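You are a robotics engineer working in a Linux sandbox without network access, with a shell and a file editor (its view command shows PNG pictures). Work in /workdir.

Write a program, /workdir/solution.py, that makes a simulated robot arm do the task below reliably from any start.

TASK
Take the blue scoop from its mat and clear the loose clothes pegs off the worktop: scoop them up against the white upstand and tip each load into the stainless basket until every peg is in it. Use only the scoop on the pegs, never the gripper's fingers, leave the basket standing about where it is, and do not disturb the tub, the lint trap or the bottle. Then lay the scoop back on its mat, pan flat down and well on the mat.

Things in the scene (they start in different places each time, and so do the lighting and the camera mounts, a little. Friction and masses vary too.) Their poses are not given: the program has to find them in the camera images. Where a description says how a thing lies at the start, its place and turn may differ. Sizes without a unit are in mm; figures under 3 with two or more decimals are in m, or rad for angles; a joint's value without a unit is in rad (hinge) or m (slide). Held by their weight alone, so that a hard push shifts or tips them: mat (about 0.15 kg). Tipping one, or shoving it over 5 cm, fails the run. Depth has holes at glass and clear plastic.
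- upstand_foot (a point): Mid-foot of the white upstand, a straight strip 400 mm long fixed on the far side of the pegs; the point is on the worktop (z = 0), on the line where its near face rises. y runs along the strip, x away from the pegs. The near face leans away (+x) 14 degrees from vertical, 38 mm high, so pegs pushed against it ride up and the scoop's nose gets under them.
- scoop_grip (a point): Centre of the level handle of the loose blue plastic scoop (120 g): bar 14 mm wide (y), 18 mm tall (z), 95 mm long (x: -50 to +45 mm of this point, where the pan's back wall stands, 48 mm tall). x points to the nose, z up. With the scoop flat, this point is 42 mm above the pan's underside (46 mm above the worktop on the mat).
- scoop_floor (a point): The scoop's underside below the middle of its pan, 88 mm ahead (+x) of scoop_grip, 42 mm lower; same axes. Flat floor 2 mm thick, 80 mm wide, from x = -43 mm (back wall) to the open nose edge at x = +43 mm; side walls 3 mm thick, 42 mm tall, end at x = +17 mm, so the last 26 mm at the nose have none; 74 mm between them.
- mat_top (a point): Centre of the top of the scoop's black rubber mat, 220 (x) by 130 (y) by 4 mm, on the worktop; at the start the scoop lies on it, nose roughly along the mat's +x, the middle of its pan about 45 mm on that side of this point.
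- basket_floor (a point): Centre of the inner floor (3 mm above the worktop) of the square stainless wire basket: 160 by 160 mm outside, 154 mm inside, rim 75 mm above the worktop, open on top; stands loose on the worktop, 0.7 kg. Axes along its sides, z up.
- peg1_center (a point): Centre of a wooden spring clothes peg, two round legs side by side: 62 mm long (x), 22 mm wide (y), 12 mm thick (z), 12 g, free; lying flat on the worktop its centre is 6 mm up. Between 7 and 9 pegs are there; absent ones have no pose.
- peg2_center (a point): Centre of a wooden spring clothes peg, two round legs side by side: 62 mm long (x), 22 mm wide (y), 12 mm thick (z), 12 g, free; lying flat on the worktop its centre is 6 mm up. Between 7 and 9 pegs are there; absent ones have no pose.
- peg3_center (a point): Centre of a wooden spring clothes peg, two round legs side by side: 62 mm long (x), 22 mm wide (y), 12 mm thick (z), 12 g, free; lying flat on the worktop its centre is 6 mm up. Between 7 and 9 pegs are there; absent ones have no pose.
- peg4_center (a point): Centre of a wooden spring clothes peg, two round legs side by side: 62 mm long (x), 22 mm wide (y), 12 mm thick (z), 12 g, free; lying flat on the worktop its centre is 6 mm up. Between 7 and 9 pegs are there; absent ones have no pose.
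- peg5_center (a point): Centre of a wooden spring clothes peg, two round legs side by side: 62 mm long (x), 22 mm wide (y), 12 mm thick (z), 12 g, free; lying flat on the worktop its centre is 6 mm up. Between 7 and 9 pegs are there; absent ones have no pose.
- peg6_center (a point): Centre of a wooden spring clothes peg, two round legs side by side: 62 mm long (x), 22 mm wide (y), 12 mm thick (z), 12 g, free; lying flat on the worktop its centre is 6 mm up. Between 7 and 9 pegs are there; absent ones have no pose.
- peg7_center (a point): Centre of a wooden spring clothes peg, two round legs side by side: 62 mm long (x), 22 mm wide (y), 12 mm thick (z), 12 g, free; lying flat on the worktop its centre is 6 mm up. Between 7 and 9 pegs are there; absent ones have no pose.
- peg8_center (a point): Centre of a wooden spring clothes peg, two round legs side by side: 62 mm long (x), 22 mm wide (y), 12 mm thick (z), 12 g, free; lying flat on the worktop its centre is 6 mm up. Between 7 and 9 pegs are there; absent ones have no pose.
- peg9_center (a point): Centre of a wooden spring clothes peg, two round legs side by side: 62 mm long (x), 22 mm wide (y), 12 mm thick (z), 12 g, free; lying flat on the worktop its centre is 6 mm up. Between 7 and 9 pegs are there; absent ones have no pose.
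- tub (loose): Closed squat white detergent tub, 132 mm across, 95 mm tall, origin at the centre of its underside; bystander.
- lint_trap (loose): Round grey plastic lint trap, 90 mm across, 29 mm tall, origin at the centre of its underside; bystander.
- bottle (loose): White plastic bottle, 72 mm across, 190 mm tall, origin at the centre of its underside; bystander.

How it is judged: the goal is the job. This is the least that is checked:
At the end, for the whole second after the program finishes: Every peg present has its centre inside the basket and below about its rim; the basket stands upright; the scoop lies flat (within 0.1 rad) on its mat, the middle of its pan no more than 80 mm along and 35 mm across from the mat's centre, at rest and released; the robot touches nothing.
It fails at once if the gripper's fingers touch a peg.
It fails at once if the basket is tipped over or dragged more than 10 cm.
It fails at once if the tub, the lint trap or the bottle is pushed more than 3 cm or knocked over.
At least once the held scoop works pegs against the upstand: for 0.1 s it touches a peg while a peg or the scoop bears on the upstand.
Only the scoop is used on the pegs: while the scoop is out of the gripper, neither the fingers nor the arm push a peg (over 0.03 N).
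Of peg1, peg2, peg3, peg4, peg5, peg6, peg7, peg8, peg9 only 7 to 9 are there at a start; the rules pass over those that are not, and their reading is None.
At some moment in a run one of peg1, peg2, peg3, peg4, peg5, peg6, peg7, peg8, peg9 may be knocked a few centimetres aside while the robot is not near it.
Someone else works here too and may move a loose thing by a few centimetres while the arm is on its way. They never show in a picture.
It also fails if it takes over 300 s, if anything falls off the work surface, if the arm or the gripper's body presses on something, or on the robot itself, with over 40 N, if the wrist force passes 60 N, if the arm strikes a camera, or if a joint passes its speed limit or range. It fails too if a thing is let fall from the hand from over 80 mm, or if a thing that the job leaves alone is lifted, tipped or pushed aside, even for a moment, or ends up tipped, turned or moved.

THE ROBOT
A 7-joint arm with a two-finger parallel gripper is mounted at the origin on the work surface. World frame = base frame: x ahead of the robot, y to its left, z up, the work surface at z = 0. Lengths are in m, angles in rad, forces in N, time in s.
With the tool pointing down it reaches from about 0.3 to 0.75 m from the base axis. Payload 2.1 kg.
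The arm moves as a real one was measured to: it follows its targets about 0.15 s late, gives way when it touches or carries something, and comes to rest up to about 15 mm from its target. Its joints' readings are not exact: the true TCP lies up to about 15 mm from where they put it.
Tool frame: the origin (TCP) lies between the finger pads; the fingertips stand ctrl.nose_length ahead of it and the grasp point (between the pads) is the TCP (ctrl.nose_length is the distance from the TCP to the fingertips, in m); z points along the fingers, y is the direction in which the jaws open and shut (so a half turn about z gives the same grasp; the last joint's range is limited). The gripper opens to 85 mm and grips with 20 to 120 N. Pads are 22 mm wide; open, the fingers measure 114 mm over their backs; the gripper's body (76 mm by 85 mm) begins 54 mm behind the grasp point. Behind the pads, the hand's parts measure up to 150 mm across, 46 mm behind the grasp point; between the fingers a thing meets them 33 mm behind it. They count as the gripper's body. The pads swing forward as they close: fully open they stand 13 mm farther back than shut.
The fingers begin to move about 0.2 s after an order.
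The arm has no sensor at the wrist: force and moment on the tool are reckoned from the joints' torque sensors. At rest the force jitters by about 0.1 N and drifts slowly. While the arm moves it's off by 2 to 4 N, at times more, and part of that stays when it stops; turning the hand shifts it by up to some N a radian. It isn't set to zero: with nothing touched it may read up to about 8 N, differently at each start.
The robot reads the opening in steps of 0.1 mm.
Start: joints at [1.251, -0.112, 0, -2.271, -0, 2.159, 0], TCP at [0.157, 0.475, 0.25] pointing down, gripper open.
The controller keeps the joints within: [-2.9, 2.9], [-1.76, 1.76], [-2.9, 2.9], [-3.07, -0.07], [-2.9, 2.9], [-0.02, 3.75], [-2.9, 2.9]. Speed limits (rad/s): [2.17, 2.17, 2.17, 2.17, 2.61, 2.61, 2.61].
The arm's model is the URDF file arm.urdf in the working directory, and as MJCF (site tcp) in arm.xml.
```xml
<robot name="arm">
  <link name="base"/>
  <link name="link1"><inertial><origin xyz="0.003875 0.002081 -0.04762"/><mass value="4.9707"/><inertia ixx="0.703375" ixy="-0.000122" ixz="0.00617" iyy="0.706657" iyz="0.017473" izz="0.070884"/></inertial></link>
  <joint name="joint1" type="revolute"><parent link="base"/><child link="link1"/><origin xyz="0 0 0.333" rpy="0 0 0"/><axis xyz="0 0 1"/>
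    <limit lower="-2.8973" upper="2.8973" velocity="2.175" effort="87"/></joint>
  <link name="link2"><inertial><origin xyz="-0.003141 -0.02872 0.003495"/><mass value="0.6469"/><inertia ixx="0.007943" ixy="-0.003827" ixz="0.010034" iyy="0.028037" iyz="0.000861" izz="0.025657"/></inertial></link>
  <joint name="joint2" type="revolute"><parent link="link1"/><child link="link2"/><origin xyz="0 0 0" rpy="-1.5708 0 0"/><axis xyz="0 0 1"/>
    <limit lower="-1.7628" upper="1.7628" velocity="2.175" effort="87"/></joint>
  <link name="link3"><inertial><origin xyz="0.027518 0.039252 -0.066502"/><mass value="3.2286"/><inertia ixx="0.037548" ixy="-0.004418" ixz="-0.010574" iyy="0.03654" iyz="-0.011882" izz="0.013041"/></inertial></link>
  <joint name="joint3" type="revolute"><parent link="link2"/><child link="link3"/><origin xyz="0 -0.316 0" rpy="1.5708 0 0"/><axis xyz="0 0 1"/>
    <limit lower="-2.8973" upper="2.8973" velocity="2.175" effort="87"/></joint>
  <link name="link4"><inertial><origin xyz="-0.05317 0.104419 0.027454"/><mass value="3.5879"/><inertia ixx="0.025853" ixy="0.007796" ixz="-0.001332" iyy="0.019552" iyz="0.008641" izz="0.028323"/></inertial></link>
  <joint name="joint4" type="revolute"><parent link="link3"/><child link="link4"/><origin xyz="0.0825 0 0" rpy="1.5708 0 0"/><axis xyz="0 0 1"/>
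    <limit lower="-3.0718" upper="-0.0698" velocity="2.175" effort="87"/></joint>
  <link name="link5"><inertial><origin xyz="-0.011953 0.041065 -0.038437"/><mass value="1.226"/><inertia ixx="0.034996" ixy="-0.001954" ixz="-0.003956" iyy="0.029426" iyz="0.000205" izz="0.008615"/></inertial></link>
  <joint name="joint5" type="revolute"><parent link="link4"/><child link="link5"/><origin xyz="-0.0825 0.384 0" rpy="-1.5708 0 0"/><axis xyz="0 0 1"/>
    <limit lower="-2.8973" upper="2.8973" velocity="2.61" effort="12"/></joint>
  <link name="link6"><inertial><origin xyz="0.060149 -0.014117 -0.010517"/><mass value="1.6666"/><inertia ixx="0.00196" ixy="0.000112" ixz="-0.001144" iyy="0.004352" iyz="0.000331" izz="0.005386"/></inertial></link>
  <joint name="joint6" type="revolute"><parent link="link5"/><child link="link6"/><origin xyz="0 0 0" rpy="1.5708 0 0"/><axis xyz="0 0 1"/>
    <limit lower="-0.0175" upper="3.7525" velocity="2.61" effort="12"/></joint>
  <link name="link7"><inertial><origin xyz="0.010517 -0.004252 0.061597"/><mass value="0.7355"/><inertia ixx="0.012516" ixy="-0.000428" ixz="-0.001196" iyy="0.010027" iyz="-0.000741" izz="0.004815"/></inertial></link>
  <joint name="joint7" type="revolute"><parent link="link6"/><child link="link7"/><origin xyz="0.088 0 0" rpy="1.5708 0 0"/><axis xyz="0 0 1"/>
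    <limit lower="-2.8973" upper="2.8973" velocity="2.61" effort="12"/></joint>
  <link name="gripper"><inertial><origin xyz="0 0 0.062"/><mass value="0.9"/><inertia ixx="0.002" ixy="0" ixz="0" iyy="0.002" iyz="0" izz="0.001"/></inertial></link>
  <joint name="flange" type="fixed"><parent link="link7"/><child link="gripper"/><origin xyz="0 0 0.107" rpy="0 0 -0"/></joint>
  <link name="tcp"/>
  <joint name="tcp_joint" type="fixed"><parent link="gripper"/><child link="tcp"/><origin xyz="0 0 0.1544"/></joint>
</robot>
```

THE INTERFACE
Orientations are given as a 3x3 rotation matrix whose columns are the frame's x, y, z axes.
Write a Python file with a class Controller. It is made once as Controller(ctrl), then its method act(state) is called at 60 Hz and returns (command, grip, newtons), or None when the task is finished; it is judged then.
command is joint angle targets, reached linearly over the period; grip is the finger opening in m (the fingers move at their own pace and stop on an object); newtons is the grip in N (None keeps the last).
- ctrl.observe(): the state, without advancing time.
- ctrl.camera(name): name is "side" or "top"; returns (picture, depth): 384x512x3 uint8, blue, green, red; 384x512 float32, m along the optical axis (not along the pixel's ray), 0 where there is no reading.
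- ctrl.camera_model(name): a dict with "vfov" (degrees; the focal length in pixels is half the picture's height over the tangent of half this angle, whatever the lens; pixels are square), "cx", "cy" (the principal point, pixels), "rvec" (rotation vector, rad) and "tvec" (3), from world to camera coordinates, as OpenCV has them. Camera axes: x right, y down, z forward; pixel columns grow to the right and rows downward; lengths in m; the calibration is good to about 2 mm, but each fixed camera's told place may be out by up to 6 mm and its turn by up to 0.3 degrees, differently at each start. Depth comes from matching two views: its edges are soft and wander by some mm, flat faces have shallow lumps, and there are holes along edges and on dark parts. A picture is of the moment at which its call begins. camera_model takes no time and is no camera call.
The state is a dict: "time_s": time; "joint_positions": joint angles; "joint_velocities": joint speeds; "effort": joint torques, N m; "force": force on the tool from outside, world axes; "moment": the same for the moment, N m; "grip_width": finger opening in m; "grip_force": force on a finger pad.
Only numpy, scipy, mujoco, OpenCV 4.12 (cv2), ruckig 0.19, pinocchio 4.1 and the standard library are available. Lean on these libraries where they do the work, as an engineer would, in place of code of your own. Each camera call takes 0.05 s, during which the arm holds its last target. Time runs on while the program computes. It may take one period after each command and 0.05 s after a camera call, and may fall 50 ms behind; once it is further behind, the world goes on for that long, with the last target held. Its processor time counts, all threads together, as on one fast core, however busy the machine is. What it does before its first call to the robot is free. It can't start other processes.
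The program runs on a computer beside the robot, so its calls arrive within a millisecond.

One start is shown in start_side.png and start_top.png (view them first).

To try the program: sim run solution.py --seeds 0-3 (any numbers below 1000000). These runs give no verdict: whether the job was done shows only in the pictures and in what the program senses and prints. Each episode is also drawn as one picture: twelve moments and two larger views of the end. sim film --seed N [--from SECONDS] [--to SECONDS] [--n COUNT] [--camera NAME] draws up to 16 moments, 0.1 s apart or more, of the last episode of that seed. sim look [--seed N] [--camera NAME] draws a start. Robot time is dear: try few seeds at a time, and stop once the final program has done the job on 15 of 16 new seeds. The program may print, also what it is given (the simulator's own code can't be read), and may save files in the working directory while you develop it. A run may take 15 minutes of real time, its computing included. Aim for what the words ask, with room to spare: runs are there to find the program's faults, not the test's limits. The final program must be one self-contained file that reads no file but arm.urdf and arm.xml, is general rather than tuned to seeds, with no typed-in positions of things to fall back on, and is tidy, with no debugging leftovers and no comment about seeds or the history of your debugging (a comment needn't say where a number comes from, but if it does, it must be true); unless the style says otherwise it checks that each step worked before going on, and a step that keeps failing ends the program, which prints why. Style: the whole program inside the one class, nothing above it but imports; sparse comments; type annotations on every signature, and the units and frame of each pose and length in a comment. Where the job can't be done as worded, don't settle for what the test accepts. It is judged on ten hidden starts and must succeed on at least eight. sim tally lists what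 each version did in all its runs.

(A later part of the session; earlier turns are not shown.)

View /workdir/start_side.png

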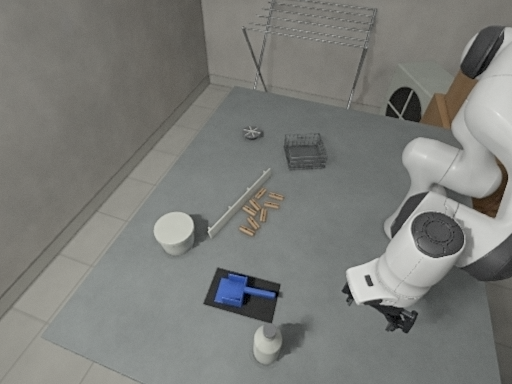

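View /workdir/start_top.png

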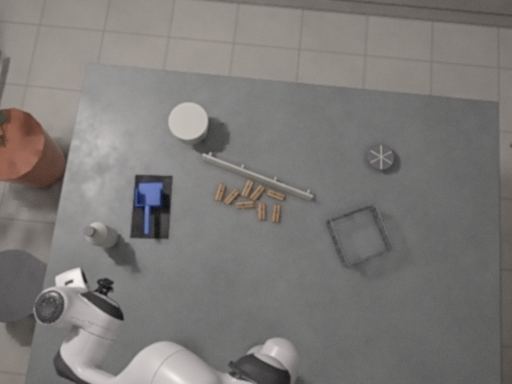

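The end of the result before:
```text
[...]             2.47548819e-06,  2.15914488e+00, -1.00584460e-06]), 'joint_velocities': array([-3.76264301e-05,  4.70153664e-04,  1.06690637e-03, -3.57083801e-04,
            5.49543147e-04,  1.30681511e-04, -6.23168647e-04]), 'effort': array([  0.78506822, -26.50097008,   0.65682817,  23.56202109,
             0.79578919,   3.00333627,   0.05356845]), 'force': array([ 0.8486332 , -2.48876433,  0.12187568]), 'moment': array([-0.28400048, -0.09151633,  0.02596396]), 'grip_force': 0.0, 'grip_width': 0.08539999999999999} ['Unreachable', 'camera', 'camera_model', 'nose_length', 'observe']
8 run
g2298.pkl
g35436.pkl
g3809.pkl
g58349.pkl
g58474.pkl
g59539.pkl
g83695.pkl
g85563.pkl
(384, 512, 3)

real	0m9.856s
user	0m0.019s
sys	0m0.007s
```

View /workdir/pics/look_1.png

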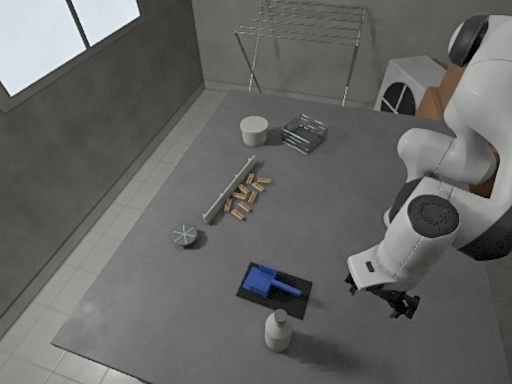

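```bash
cd /workdir; i=0; for k in 83695 35436 2298 85563 58349 58474 59539 3809; do [ -f d/g$k.pkl ] && mv d/g$k.pkl d/s$i.pkl; i=$((i+1)); done; ls d
cat > v.py <<'E'
import numpy as np,cv2,pickle
def cam(m):
    R=cv2.Rodrigues(m['rvec'])[0];f=192/np.tan(np.radians(m['vfov'])/2)
    return R,m['tvec'],f,m['cx'],m['cy']
def cloud(d,m):
    R,t,f,cx,cy=cam(m);v,u=np.mgrid[:384,:512]
    return (np.stack([(u-cx)/f*d,(v-cy)/f*d,d],-1)-t)@R
def ortho(img,m,z,x0,x1,y0,y1,res,it=cv2.INTER_CUBIC):
    R,t,f,cx,cy=cam(m)
    X,Y=np.meshgrid(np.arange(x1,x0,-res),np.arange(y1,y0,-res),indexing='ij')
    P=np.stack([X,Y,X*0+z],-1)@R.T+t
    return cv2.remap(img,(P[...,0]/P[...,2]*f+cx).astype('f4'),(P[...,1]/P[...,2]*f+cy).astype('f4'),it)
if __name__=='__main__':
    T=[]
    for s in range(8):
        D=pickle.load(open(f'd/s{s}.pkl','rb'))
        im=np.mean([a for a,b in D['top']],0).astype('u1')
        T.append(ortho(im,D['top_m'],0,0.15,0.9,-.6,.65,.002))
        print([-cam(D[n+'_m'])[0].T@D[n+'_m']['tvec'] for n in('top','side')])
    cv2.imwrite('o.png',np.vstack([np.hstack(T[i:i+2]) for i in range(0,8,2)]))
    D=pickle.load(open(f'd/s0.pkl','rb'));T=[]
    for n in('top','side'):
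        d=D[n][0][1];z=cloud(d,D[n+'_m'])[...,2]
        h=cv2.applyColorMap(np.clip((z+.01)/.09*255,0,255).astype('u1'),cv2.COLORMAP_TURBO);h[d==0]=0
        sl=np.s_[90:290,70:410] if n=='top' else np.s_[120:320,80:420]
        T.append(np.hstack([cv2.resize(a[sl],None,fx=3,fy=3,interpolation=0) for a in(D[n][0][0],h)]))
        print(np.std((D[n][0][1]-D[n][1][1])[250:280,290:320]),z[250:280,290:320].std(),z[250:280,290:320].mean(),np.std((D[n][0][0]*1.-D[n][1][0])[250:280,290:320]))
    cv2.imwrite('o2.png',np.vstack(T))
E
python v.py
```

View /workdir/o.png

View /workdir/o2.png

```text
s0.pkl
s1.pkl
s2.pkl
s3.pkl
s4.pkl
s5.pkl
s6.pkl
s7.pkl
[array([0.24068994, 0.06986554, 1.582406  ]), array([0.32653404, 0.78953831, 0.90839996])]
[array([0.22318392, 0.08043809, 1.6034654 ]), array([0.32610074, 0.80386722, 0.92281831])]
[array([0.23461331, 0.0973934 , 1.6087748 ]), array([0.32237418, 0.80779846, 0.94457496])]
[array([0.24764303, 0.08059514, 1.60968514]), array([0.30608048, 0.81339266, 0.90909551])]
[array([0.22423999, 0.06733519, 1.60685426]), array([0.34173394, 0.77672409, 0.93736111])]
[array([0.23313721, 0.09228119, 1.59452712]), array([0.30912587, 0.80055622, 0.92826338])]
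[array([0.26030383, 0.06628338, 1.59693601]), array([0.32668605, 0.79010039, 0.92166146])]
[array([0.2199802 , 0.07101101, 1.58748165]), array([0.30809318, 0.78527892, 0.92883565])]
0.08960993 0.07438657579771227 0.008471237479155338 1.9569906000042006
0.06716023 0.052559673488520094 0.00019086111772926271 1.9209552664761533
```

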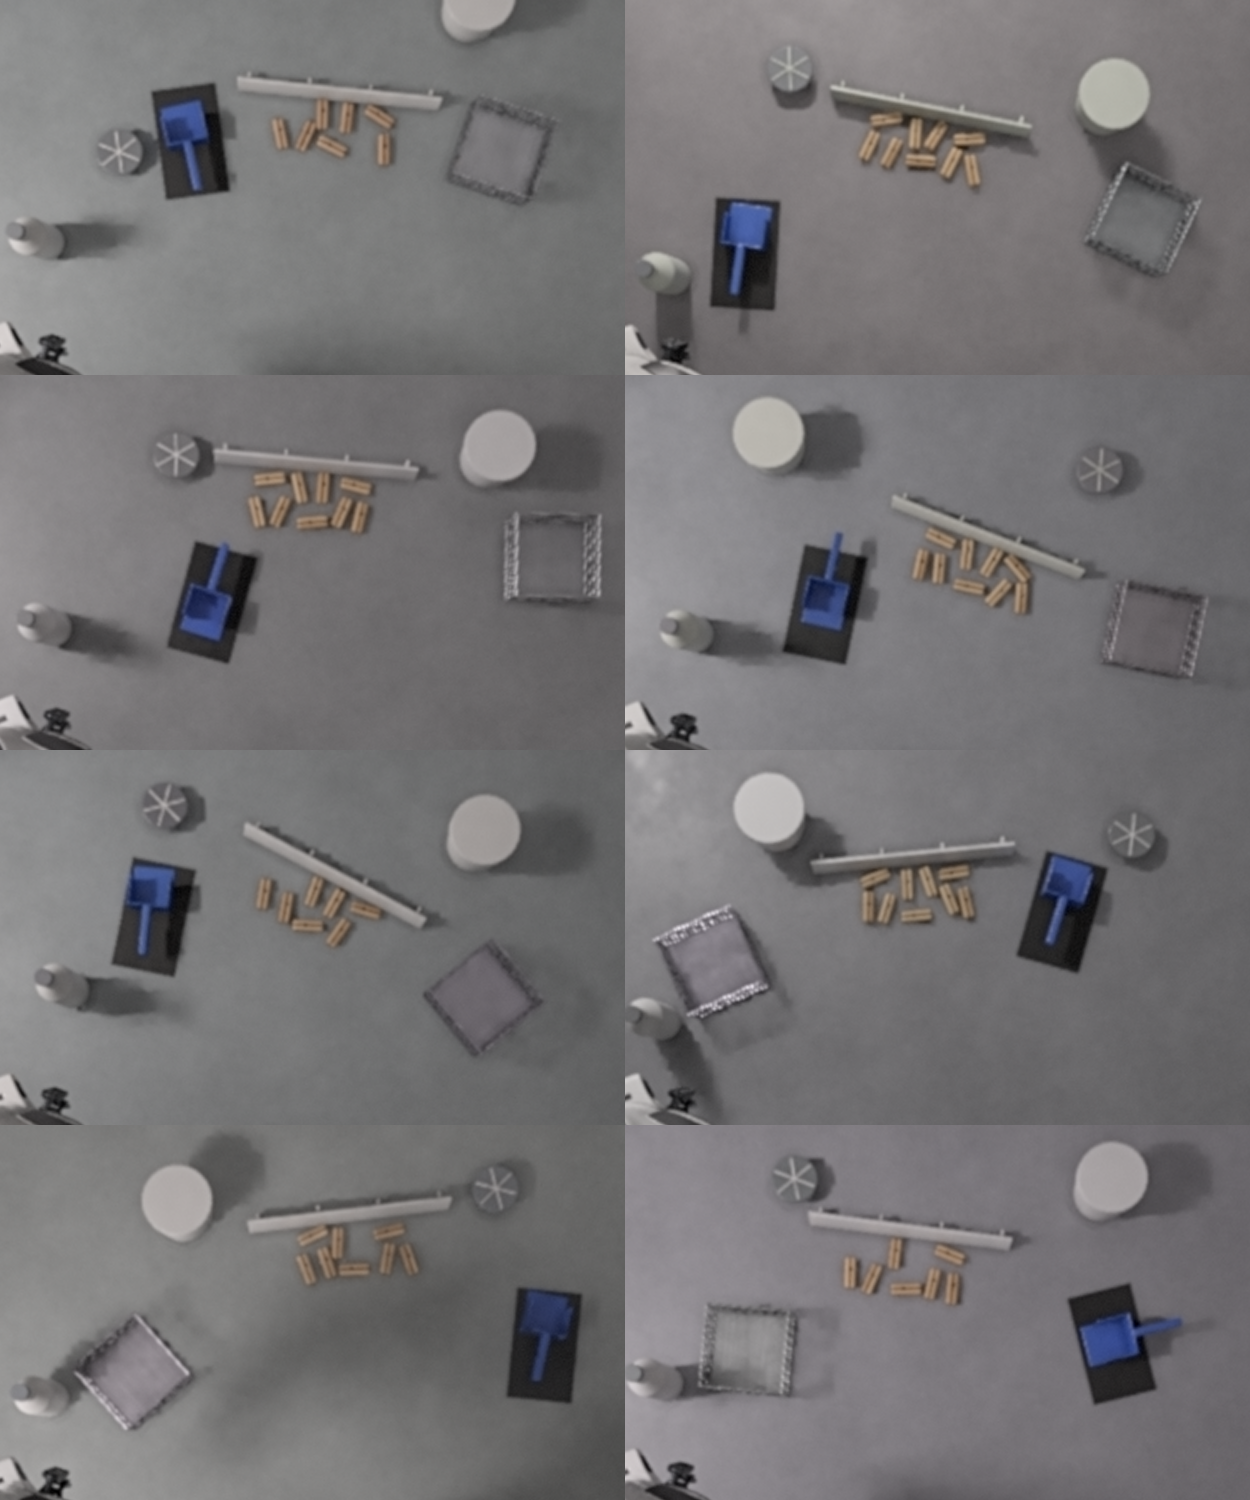

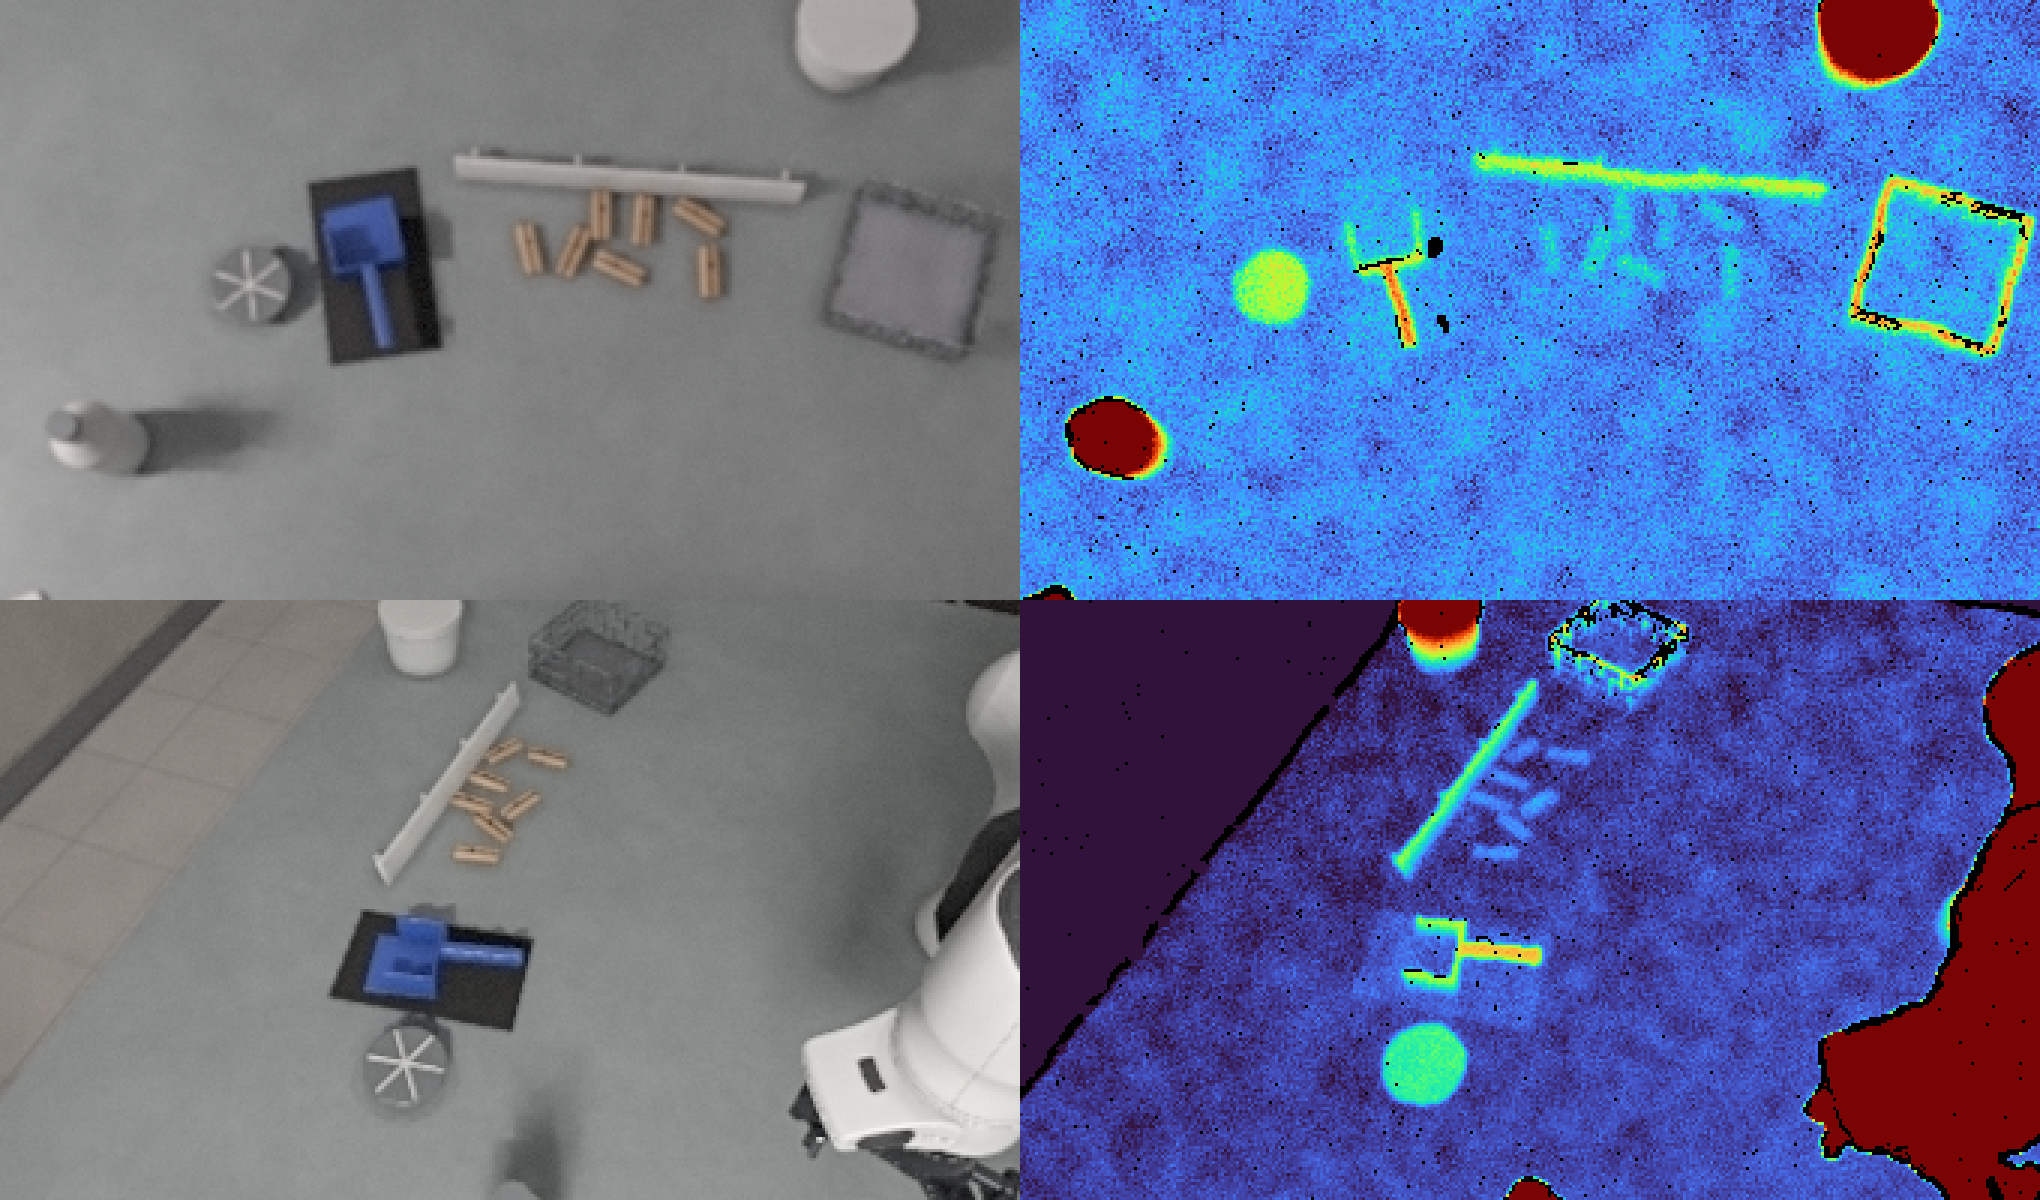

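```bash
cd /workdir; cat > v2.py <<'E'
from v import *
T=[]
for s in range(8):
    D=pickle.load(open(f'd/s{s}.pkl','rb'))
    for n in('top','side'):
        ds=np.array([b for a,b in D[n]]);d=ds.sum(0)/np.maximum((ds>0).sum(0),1)
        P=cloud(d,D[n+'_m']);m=(ds>0).all(0)&(abs(P[...,2])<.025)&(P[...,0]>.1)&(P[...,0]<.85)&(abs(P[...,1])<.6)
        p=P[m];k=np.ones(len(p),bool);A=np.c_[p[:,0]-.5,p[:,1],np.ones(len(p))]
        for i in range(4):
            c=np.linalg.lstsq(A[k],p[k,2],rcond=None)[0];r=p[:,2]-A@c;k=abs(r)<2.5*r[k].std()
        print(s,n,(c*1e3).round(1),r[k].std().round(4),(ds[0]-ds[1])[m].std()/1.41)
        if s in(0,3,6):
            im=np.mean([a for a,b in D[n]],0).astype('u1')
            T.append(ortho(im,D[n+'_m'],0.006+c[2],0.45,0.8,-.3,.35,.0007))
cv2.imwrite('o.png',np.vstack([np.hstack(T[i:i+2]) for i in range(0,6,2)]))
E
python v2.py
cat > armtest.py <<'E'
import numpy as np, mujoco, pickle
from scipy.spatial.transform import Rotation as Ro
class Controller:
    def __init__(s,c):
        s.m=mujoco.MjModel.from_xml_path('arm.xml');s.d=mujoco.MjData(s.m);s.c=c;s.g=s.run();s.L=[]
    def fk(s,q):
        s.d.qpos[:]=q;mujoco.mj_kinematics(s.m,s.d);mujoco.mj_comPos(s.m,s.d);J=np.zeros((6,7));mujoco.mj_jacSite(s.m,s.d,J[:3],J[3:],0)
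        return s.d.site_xpos[0].copy(),s.d.site_xmat[0].reshape(3,3).copy(),J
    def act(s,st):
        s.st=st;return next(s.g,None)
    def mv(s,p,T,stop=None):
        p0=s.fk(s.q)[0]
        for i in range(int(T*60)):
            u=(i+1)/int(T*60)
            if not stop:u=u*u*(3-2*u)
            for k in range(2):
                a,R,J=s.fk(s.q);s.q=s.q+np.linalg.pinv(J)@np.r_[p0+(p-p0)*u-a,Ro.from_matrix(s.R@R.T).as_rotvec()]
            s.L.append((s.q.copy(),s.st))
            if stop and stop():return
            yield s.q,0.,40
    def hold(s,T): yield from s.mv(s.fk(s.q)[0],T)
    def run(s):
        s.q=s.st['joint_positions'].copy();s.R=s.fk(s.q)[1]
        for p,T in(([.3,.25,.3],1.5),([.4,0,.15],2),([.45,0,.15],2),([.4,0,.15],2),([.4,0.02,.15],2),([.4,0.02,.06],1)):
            yield from s.mv(np.array(p),T);yield from s.hold(1)
        f=s.st['force'][2]
        yield from s.mv(np.array([.4,.02,-.03]),5,lambda:s.st['force'][2]-f>14);yield from s.hold(1)
        yield from s.mv(np.array([.4,.02,.06]),3)
        pickle.dump(s.L,open('d/arm.pkl','wb'))
E
sim run armtest.py --seeds 0; cat > an.py <<'E'
from armtest import *
np.set_printoptions(precision=1,suppress=True,linewidth=200)
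s=Controller(None);L=pickle.load(open('d/arm.pkl','rb'))
for q,st in L[::15]:
    a,R,_=s.fk(q);b,R2,_=s.fk(st['joint_positions'])
    print('%.2f'%st['time_s'],a*1e3,(b-a)*1e3,Ro.from_matrix(R2@R.T).as_rotvec()*1e3,(st['joint_positions']-q)*1e3,st['force'])
E
python an.py
```

View /workdir/o.png

```text
0 top [0.3 1.3 5.3] 0.0023 0.003881007
0 side [-4.3  1.8 -4.3] 0.0013 0.0024812336
1 top [-2.   4.9  2.9] 0.0025 0.0039438326
1 side [-2.4 -1.3  2.7] 0.0013 0.002424223
2 top [3.3 0.7 6.1] 0.0024 0.0039328546
2 side [5.  1.6 0.4] 0.0013 0.0025453295
3 top [-0.7 -3.4  6.2] 0.0024 0.0039691813
3 side [ 1.2 -5.8  1.1] 0.0013 0.002523119
4 top [-2.  -0.3 -0.8] 0.0024 0.004032907
4 side [-1.9  2.5 -3.4] 0.0013 0.002473015
5 top [ 0.2  0.3 -2.5] 0.0025 0.0039759236
5 side [ 1.7  2.3 -2.8] 0.0014 0.002550277
6 top [ 1.  -4.5 -0.6] 0.0024 0.0039559435
6 side [ 3.5 -1.3  2.5] 0.0013 0.0024900825
7 top [ 3.  -0.5 -1.5] 0.0024 0.0038902706
7 side [ 0.1 -0.7  2.1] 0.0014 0.0024919924
seed 0: ran (24.18 s)
  peaks (forces smoothed over 0.04 s; joint_speed as a share of its limit): {'wrist_N': 25.73, 'joint_speed': 0.35}
seed 0 drawn, picture: /workdir/pics/film_9_0.png
1 run
0.00 [156.9 473.6 249.5] [-0.1  0.1 -0. ] [-0.  0.  0.] [0.1 0.2 0.1 0.2 0.  0.  0.1] [ 1.9  2.4 -4. ]
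0.25 [168.8 455.  253.7] [-10.8  17.2  -5.4] [-2.4  1.1 -3.1] [15.2 45.2 16.6 35.9  3.7  6.7 32.7] [ 0.4  3.  -3.7]
0.50 [196.1 412.4 263.4] [-16.6  39.4 -13.7] [ -4.    7.1 -19.7] [ 29.  109.1  32.5  77.9  20.3  24.5  68.6] [ 0.4  3.6 -5.7]
0.75 [230.8 358.1 275.6] [-17.5  44.4 -12.2] [ -3.5  11.1 -26.6] [ 34.9 113.5  42.1  74.8  38.4  29.2  78.9] [ 1.3  4.6 -5.2]
1.00 [265.  304.7 287.7] [-16.   40.1 -10.6] [ -0.3  10.6 -28.6] [35.9 89.7 43.1 46.4 45.3 34.5 78.8] [ 1.8  4.  -4.9]
1.25 [290.7 264.6 296.7] [-10.4  28.8  -7.9] [  5.1   9.1 -28.1] [25.2 56.6 31.5 20.5 39.5 31.5 61.3] [ 1.8  2.9 -4.3]
1.50 [300. 250. 300.] [-0.6 10.8 -3.6] [ 10.3   7.2 -24.8] [ 5.  25.7  6.5  8.5 22.9 19.2 24.5] [ 1.7  3.7 -4.5]
1.75 [300. 250. 300.] [ 1.8  5.1 -2.7] [ 11.8   7.3 -20.5] [-0.6 16.5 -1.9  4.7 17.5 15.5 10.2] [ 1.9  4.6 -4.7]
2.00 [300. 250. 300.] [ 1.6  5.  -3.1] [ 11.3   7.9 -19.8] [-0.6 16.5 -1.9  3.9 17.5 15.6  9.6] [ 2.1  4.3 -4.3]
2.25 [300. 250. 300.] [ 1.6  5.  -3.1] [ 11.2   7.9 -19.8] [-0.6 16.5 -1.9  3.9 17.5 15.5  9.6] [ 2.   4.4 -4.6]
2.50 [300.  249.9 300. ] [ 1.6  5.  -3. ] [ 11.3   7.9 -19.8] [-0.5 16.6 -1.8  4.  17.6 15.5  9.7] [ 2.   4.3 -4.4]
2.75 [304.9 237.9 292.7] [-3.2 16.1  3.3] [  8.3   7.5 -18.3] [13.6 26.8 16.  26.2 28.7 -0.  29.6] [ 1.5  4.8 -3.9]
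3.00 [316.6 208.6 275.1] [-8.2 24.5  9.3] [-12.1  19.4 -20.5] [ 29.1  42.8  35.8  55.5  41.4 -38.6  52.3] [ 1.9  4.8 -4. ]
3.25 [332.8 168.  250.8] [-11.8  26.7  14.1] [-25.8  34.1 -24.7] [ 37.7  38.6  50.5  66.   52.8 -75.1  66.1] [ 1.7  3.8 -3.2]
3.50 [351.2 121.9 223.1] [-13.7  28.2  15.8] [-23.6  35.6 -26.8] [ 39.5  15.7  63.2  51.6  55.8 -85.4  77.4] [ 0.1  5.  -3.4]
3.75 [369.5  76.2 195.7] [-16.8  27.4  18.6] [ -7.6  29.6 -26.8] [ 30.1 -34.2  68.5  21.2  44.3 -91.9  84.1] [ 0.7  4.4 -5.2]
4.00 [385.3  36.7 172. ] [-17.1  24.5  17.7] [  6.9  23.1 -26.2] [ 11.6 -66.5  64.6  -3.6  23.2 -86.6  82. ] [ 0.1  4.4 -3.5]
4.25 [396.2   9.4 155.6] [-15.   18.3  11.1] [ 13.   20.2 -24.7] [ -4.  -61.9  49.4 -16.2   6.3 -63.2  66.7] [ 2.1  3.9 -3.6]
4.50 [400.  -0. 150.] [-9.4  5.6  3.1] [  8.4  15.4 -19.8] [ -7.9 -31.9  17.5 -12.9  -1.8 -31.1  33.1] [ 1.4  3.2 -4.3]
4.75 [400.  -0. 150.] [-6.4  0.3 -0. ] [  1.1  13.9 -15.6] [ -7.9 -13.    7.8  -7.3  -1.8 -18.9  18.2] [ 0.6  3.6 -3.8]
5.00 [400.   0. 150.] [-6.3  0.3  0.1] [  1.1  13.7 -15.1] [ -7.9 -12.9   7.8  -7.1  -1.8 -18.8  17.6] [ 0.3  3.6 -3.9]
5.25 [400.  -0. 150.] [-6.3  0.3  0.1] [  1.1  13.6 -15. ] [ -7.9 -13.    7.8  -7.1  -1.8 -18.8  17.5] [ 0.3  3.4 -4. ]
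5.50 [400.  -0. 150.] [-6.3  0.3  0.1] [  1.1  13.6 -15. ] [ -7.9 -13.    7.8  -7.2  -1.8 -18.8  17.6] [ 0.3  3.6 -4.1]
5.75 [402.4   0.  150. ] [-8.4  0.3  0.2] [  1.1  13.1 -14.7] [-13.9 -21.5  12.1 -13.7  -9.3 -20.1  22.6] [ 0.4  3.5 -4.2]
6.00 [408.3   0.  150. ] [-11.2  -0.7   1.5] [ -1.4   8.2 -12.4] [-27.9 -37.7  22.5 -24.4 -28.  -21.5  32.5] [ 0.3  3.3 -4.7]
6.25 [416.4   0.  150. ] [-12.9  -1.4   2. ] [-5.3  4.7 -9.7] [-36.  -47.3  28.8 -31.6 -45.4 -20.7  42.3] [ 0.1  3.  -5.2]
6.50 [425.6   0.  150. ] [-13.6  -1.2   2. ] [-4.4  4.8 -9.5] [-37.8 -50.6  30.6 -33.8 -50.5 -19.6  46.1] [ 0.1  3.  -4.5]
6.75 [434.8   0.  150. ] [-13.5  -1.    2. ] [-3.3  5.6 -9.5] [-37.2 -50.7  30.4 -33.4 -52.4 -18.5  47.6] [ 0.1  3.5 -4.5]
7.00 [442.7   0.  150. ] [-12.5  -0.8   1.8] [-2.7  6.7 -9.5] [-34.  -47.1  28.3 -30.1 -50.3 -17.6  46.1] [-0.7  3.7 -4.8]
7.25 [448.1   0.  150. ] [-10.6  -0.8   1.6] [-2.9  8.2 -9.3] [-29.  -38.8  24.9 -23.8 -43.1 -17.1  40.8] [-0.3  3.6 -5. ]
7.50 [450.   0. 150.] [-7.8 -0.9  1.1] [-4.3  9.9 -9. ] [-22.8 -25.2  20.6 -14.2 -30.3 -17.1  31.4] [ 0.3  3.1 -4.7]
7.75 [450.   0. 150.] [-6.5 -1.1  0.7] [-6.2 11.  -8.7] [-20.  -17.8  18.8  -9.8 -24.6 -17.1  27.1] [ 0.5  3.6 -4.9]
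8.00 [450.   0. 150.] [-6.5 -1.2  0.7] [-6.2 11.  -8.7] [-19.9 -17.7  18.5  -9.7 -24.5 -17.1  26.8] [ 0.7  3.8 -4.7]
8.25 [450.   0. 150.] [-6.5 -1.2  0.7] [-6.2 11.  -8.7] [-19.9 -17.7  18.4  -9.7 -24.5 -17.1  26.8] [ 0.7  3.6 -4.6]
8.50 [450.  -0. 150.] [-6.5 -1.2  0.7] [-6.2 11.  -8.7] [-19.9 -17.7  18.4  -9.7 -24.5 -17.1  26.8] [ 0.8  3.7 -4.7]
8.75 [447.6   0.  150. ] [-4.1 -1.2  0.7] [-6.2 11.  -8.7] [-15.3  -7.9  15.   -2.3 -12.9 -16.9  18.3] [ 0.6  3.6 -4.8]
9.00 [441.7   0.  150. ] [ 1.5 -1.2  0.5] [-6.2 11.4 -8.7] [ -3.4  15.4   6.1  15.   14.1 -16.2  -1.5] [ 1.   3.5 -4.4]
9.25 [433.6   0.  150. ] [ 5.1 -0.8 -3. ] [-6.8 20.3 -6.7] [ 14.3  46.8  -7.2  30.3  48.1 -14.3 -27.4] [ 2.5  3.  -3.6]
9.50 [424.4   0.  150. ] [ 7.5 -1.2 -5.9] [-12.6  26.4   4.2] [ 34.   68.1 -23.   40.4  60.2 -11.1 -45.4] [ 3.4  3.1 -4.7]
9.75 [415.2   0.  150. ] [ 7.8 -1.4 -6.1] [-9.8 25.1  5.6] [ 39.   65.4 -29.3  39.2  56.7  -7.  -45.7] [ 3.   1.8 -4.6]
10.00 [407.3   0.  150. ] [ 6.9 -0.7 -5.7] [-6.  22.1  6. ] [ 36.5  57.6 -27.5  33.8  50.5  -2.8 -41.4] [ 2.8  1.2 -3.9]
10.25 [401.9   0.  150. ] [ 5.3 -0.2 -5.5] [-3.4 19.3  6.1] [ 31.2  48.8 -23.6  26.8  42.8   0.4 -35.9] [ 3.   1.9 -3.8]
10.50 [400.  -0. 150.] [ 2.8  0.2 -5.2] [-1.  16.7  6.1] [ 23.4  36.7 -18.1  17.4  33.4   1.6 -29.2] [ 3.1  2.3 -3.9]
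10.75 [400.  -0. 150.] [ 1.8  0.4 -4.7] [ 0.9 15.1  5.9] [ 19.7  30.1 -15.6  13.3  29.6   1.6 -26.6] [ 2.9  2.2 -4. ]
11.00 [400.   0. 150.] [ 1.8  0.5 -4.6] [ 0.9 15.   5.9] [ 19.6  30.  -15.4  13.3  29.6   1.6 -26.4] [ 3.2  2.2 -4.1]
11.25 [400.   0. 150.] [ 1.8  0.5 -4.6] [ 0.9 15.   5.9] [ 19.6  30.  -15.3  13.3  29.6   1.6 -26.4] [ 3.  2. -4.]
11.50 [400.   0. 150.] [ 1.8  0.5 -4.6] [ 0.9 15.   5.9] [ 19.6  30.  -15.4  13.3  29.6   1.6 -26.4] [ 2.9  2.2 -4. ]
11.75 [400.   1. 150.] [ 1.8 -0.4 -4.6] [ 0.8 14.9  5.9] [ 18.4  29.6 -16.4  13.3  28.7   1.4 -27.9] [ 3.1  1.9 -4. ]
12.00 [400.    3.3 150. ] [ 1.7 -1.6 -4.5] [ 0.1 14.7  6.3] [ 15.5  28.6 -16.3  13.   26.7   0.9 -29.4] [ 2.9  1.6 -4.2]
12.25 [400.    6.6 150. ] [ 1.5 -2.7 -4.3] [-1.2 14.2  6.7] [ 11.3  27.1 -14.6  12.2  23.7   0.3 -30. ] [ 2.4  1.4 -4.2]
12.50 [400.   10.2 150. ] [ 1.3 -3.8 -4. ] [-2.8 13.5  7.1] [  6.6  25.3 -12.   11.2  20.4  -0.5 -29.9] [ 2.3  1.3 -4. ]
12.75 [400.   13.9 150. ] [ 1.1 -4.6 -3.7] [-4.5 12.7  7.5] [  1.8  23.5  -8.8  10.2  16.9  -1.3 -29.1] [ 2.   1.5 -4. ]
13.00 [400.   17.1 150. ] [ 0.9 -5.1 -3.4] [-6.1 11.9  7.8] [ -2.4  21.8  -5.3   9.1  13.9  -1.9 -27.8] [ 2.4  1.2 -4. ]
13.25 [400.   19.2 150. ] [ 0.7 -5.1 -3.2] [-7.5 11.2  8. ] [ -5.3  20.6  -2.    8.3  11.8  -2.4 -26. ] [ 2.3  1.1 -4.1]
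13.50 [400.  20. 150.] [ 0.6 -4.4 -3. ] [-8.1 10.8  8.2] [ -5.1  20.1  -0.1   8.   11.   -2.6 -23.5] [ 1.8  1.2 -4. ]
13.75 [400.  20. 150.] [ 0.6 -4.1 -3. ] [-8.2 10.7  8.2] [ -4.7  20.1   0.2   8.   11.   -2.6 -22.7] [ 1.6  1.1 -4. ]
14.00 [400.  20. 150.] [ 0.6 -4.1 -3. ] [-8.2 10.7  8.1] [ -4.7  20.1   0.2   8.   11.   -2.6 -22.7] [ 1.8  1.2 -4. ]
14.25 [400.  20. 150.] [ 0.6 -4.1 -3. ] [-8.2 10.7  8.1] [ -4.7  20.1   0.2   8.   11.   -2.6 -22.7] [ 1.7  1.1 -3.9]
14.50 [400.   20.  149.9] [ 0.6 -4.1 -2.9] [-8.2 10.7  8.1] [ -4.8  19.9   0.4   8.   10.9  -2.8 -22.6] [ 1.7  1.2 -4. ]
14.75 [400.   20.  134.2] [-1.  -3.9 11.6] [-8.2 13.7  8.8] [-24.8 -29.1  25.4  17.5 -12.6 -60.7  -3.2] [ 2.4  1.6 -3.4]
15.00 [400.   20.  102.8] [-7.  -1.8 26.9] [-1.6 12.8  1.6] [ -66.9 -115.5   57.9    5.9  -92.9 -120.7   64.5] [ 1.5  2.7 -2.5]
15.25 [400.   20.   72.4] [-9.8  1.2 24.6] [ 10.5  16.8 -10.1] [ -76.2 -140.7   39.7   -9.3 -184.4 -108.8  139.4] [ 1.2  2.3 -2.3]
15.50 [400.  20.  60.] [-8.9  2.2  8.9] [ 12.2  19.9 -12.4] [ -25.8  -69.6    1.1  -13.4 -107.5  -47.8   86.8] [ 0.8  2.4 -3.4]
15.75 [400.  20.  60.] [-6.3 -1.7 -0.8] [-2.9 18.1 -9.6] [ -9.  -10.2   1.1  -5.5 -28.6 -18.3  27.9] [ 1.7  3.  -4.2]
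16.00 [400.  20.  60.] [-5.  -1.6 -0.2] [-2.5 16.  -9.1] [ -9.   -9.8   1.1  -3.1 -27.2 -18.3  26.3] [ 1.   3.  -4.5]
16.25 [400.  20.  60.] [-5.  -1.6 -0.2] [-2.5 16.  -9.1] [ -9.   -9.8   1.1  -3.1 -27.2 -18.3  26.2] [ 0.9  3.1 -4.5]
16.50 [400.   20.   59.7] [-5.  -1.6  0.1] [-2.5 15.9 -9.1] [ -8.7 -11.4   0.1  -3.2 -30.6 -19.1  28.7] [ 0.9  3.1 -4.6]
16.75 [400.   20.   55.2] [-5.  -1.1  4.6] [  3.7  16.1 -10.6] [ -2.8 -34.6 -16.2  -5.  -65.4 -30.8  52. ] [ 0.9  3.  -4.5]
17.00 [400.   20.   50.7] [-5.7  0.8  6.1] [ 11.4  17.4 -10.8] [  7.1 -43.3 -27.   -7.5 -66.6 -35.   52.7] [ 2.   1.8 -3.8]
17.25 [400.   20.   46.2] [-6.5  1.9  5.3] [ 9.8 17.2 -9.8] [ 20.4 -39.9 -35.6 -10.5 -63.5 -30.7  53.4] [ 1.7  2.3 -3.2]
17.50 [400.   20.   41.7] [-6.8  2.5  5.1] [ 8.8 16.4 -9.1] [ 30.5 -37.9 -42.8 -12.6 -60.8 -27.9  53.2] [ 1.6  1.3 -3.5]
17.75 [400.   20.   37.2] [-6.7  2.2  5.4] [ 9.  16.4 -9.2] [ 32.1 -37.2 -44.6 -13.2 -59.1 -27.9  51.5] [ 1.  2. -4.]
18.00 [400.   20.   32.7] [-6.8  2.3  5.5] [ 9.  16.5 -9.1] [ 33.1 -36.3 -45.1 -13.9 -57.3 -27.8  50.3] [ 1.3  2.3 -3.4]
18.25 [400.   20.   28.2] [-6.8  2.2  5.6] [ 8.8 16.7 -9. ] [ 33.8 -35.3 -45.3 -14.4 -55.6 -27.9  49.2] [ 1.3  2.2 -3.5]
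18.50 [400.   20.   23.7] [-6.8  2.2  5.7] [ 8.6 16.9 -8.8] [ 34.2 -34.5 -45.2 -14.9 -54.1 -28.   48.2] [ 1.6  1.7 -3. ]
18.75 [400.   20.   19.2] [-6.8  2.2  5.8] [ 8.5 17.1 -8.7] [ 34.3 -33.7 -45.  -15.3 -52.7 -28.3  47.3] [ 1.3  2.  -3.4]
18.98 [400.   20.   16.8] [-6.6  2.   5.8] [12.9 15.7 -9.7] [ 28.2 -34.1 -39.9 -15.3 -41.1 -27.9  36.1] [-8.2  0.6 22.5]
19.23 [400.   20.   16.8] [-6.5  1.9  5.9] [ 17.5  14.8 -10. ] [ 20.7 -35.4 -34.  -15.3 -32.1 -27.9  26.2] [-8.4  0.8 20.2]
19.48 [400.   20.   16.8] [-6.5  1.8  5.9] [ 17.5  14.8 -10. ] [ 20.5 -35.5 -33.9 -15.3 -32.1 -27.9  26.2] [-8.4  0.7 19.8]
19.73 [400.   20.   16.8] [-6.5  1.9  5.9] [ 17.5  14.8 -10. ] [ 20.5 -35.5 -33.9 -15.3 -32.1 -27.9  26.2] [-8.3  0.7 20.1]
19.98 [400.  20.  17.] [-6.5  1.8  5.7] [ 17.5  14.8 -10. ] [ 19.7 -34.8 -32.7 -15.  -30.7 -27.5  25.2] [-8.5  0.6 19.9]
20.23 [400.   20.   18.6] [-6.5  1.9  4.1] [ 17.6  14.8 -10. ] [ 12.4 -28.9 -23.  -13.1 -19.  -24.6  16.5] [-8.2  0.3 19. ]
20.48 [400.   20.   21.5] [-6.5  1.9  1.2] [ 17.7  14.7 -10. ] [ -1.  -18.   -4.7  -9.7   3.3 -19.2   0. ] [-8.  -0.3 16.8]
20.73 [400.   20.   25.5] [-6.4  1.8 -2.7] [ 17.8  14.5 -10.2] [-19.1  -2.9  20.   -5.2  34.9 -11.8 -23.2] [-6.8  1.8 10.2]
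20.98 [400.   20.   30.3] [-4.9  1.2 -6.5] [11.7 13.   1.3] [-33.8  15.9  41.8   1.7  56.5  -2.8 -47.5] [ 1.   2.3 -4.4]
21.23 [400.   20.   35.5] [-0.5 -2.7 -8.6] [-2.7  6.9  4.2] [-37.5  36.5  46.1  11.4  63.8   7.2 -55.4] [ 0.9  3.  -4.9]
21.48 [400.   20.   40.9] [ 3.2 -3.4 -9.1] [-11.9  -1.7   5.7] [-34.6  48.3  48.3  16.2  69.2  17.9 -55.9] [ 0.5  3.4 -5.5]
21.73 [400.   20.   46.2] [ 5.6 -4.4 -8.7] [-17.2 -10.    6. ] [-32.1  53.3  47.4  16.   71.5  28.5 -56.5] [ 1.3  3.5 -6.5]
21.98 [400.  20.  51.] [ 5.6 -4.4 -8.3] [-18.  -11.3   6.2] [-27.9  53.2  43.6  13.7  70.1  30.8 -54.9] [ 1.5  3.4 -6. ]
22.23 [400.  20.  55.] [ 5.5 -4.3 -7.6] [-17.6 -11.3   6. ] [-23.6  50.8  38.1  11.9  65.1  30.3 -51.3] [ 1.4  3.4 -6.1]
22.48 [400.   20.   58.1] [ 5.2 -4.2 -6.7] [-17.  -11.1   5.8] [-19.9  46.8  32.5  10.2  56.7  29.1 -45.2] [ 1.7  3.4 -6. ]
22.73 [400.   20.   59.8] [ 4.9 -4.  -5.7] [-16.1 -11.    5.5] [-17.5  40.8  27.5   8.5  45.2  26.9 -36.9] [ 1.9  3.3 -6.4]
```

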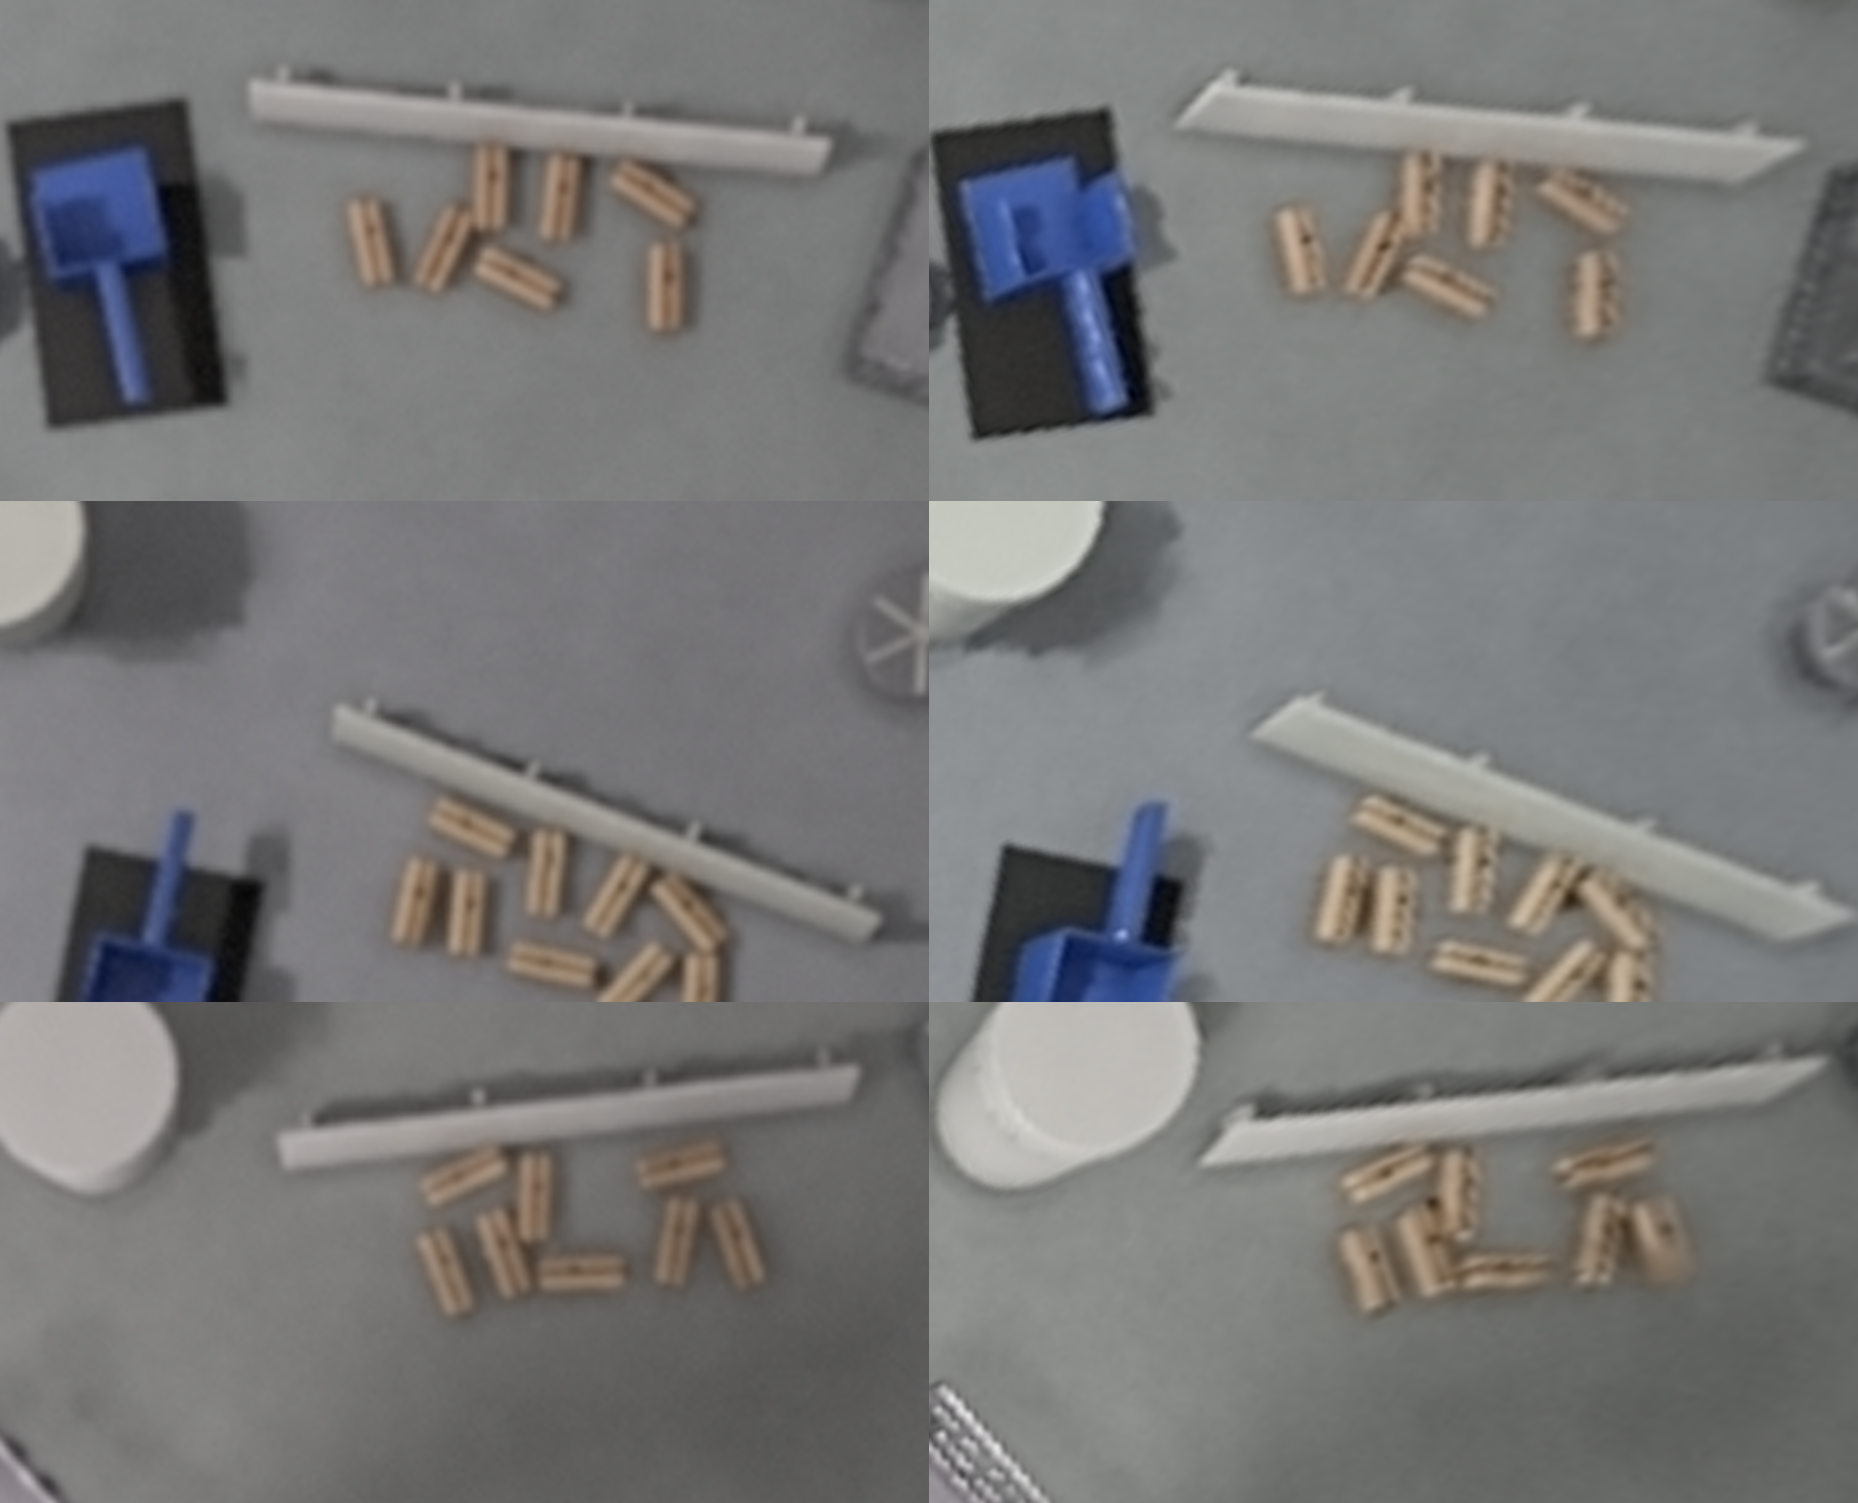

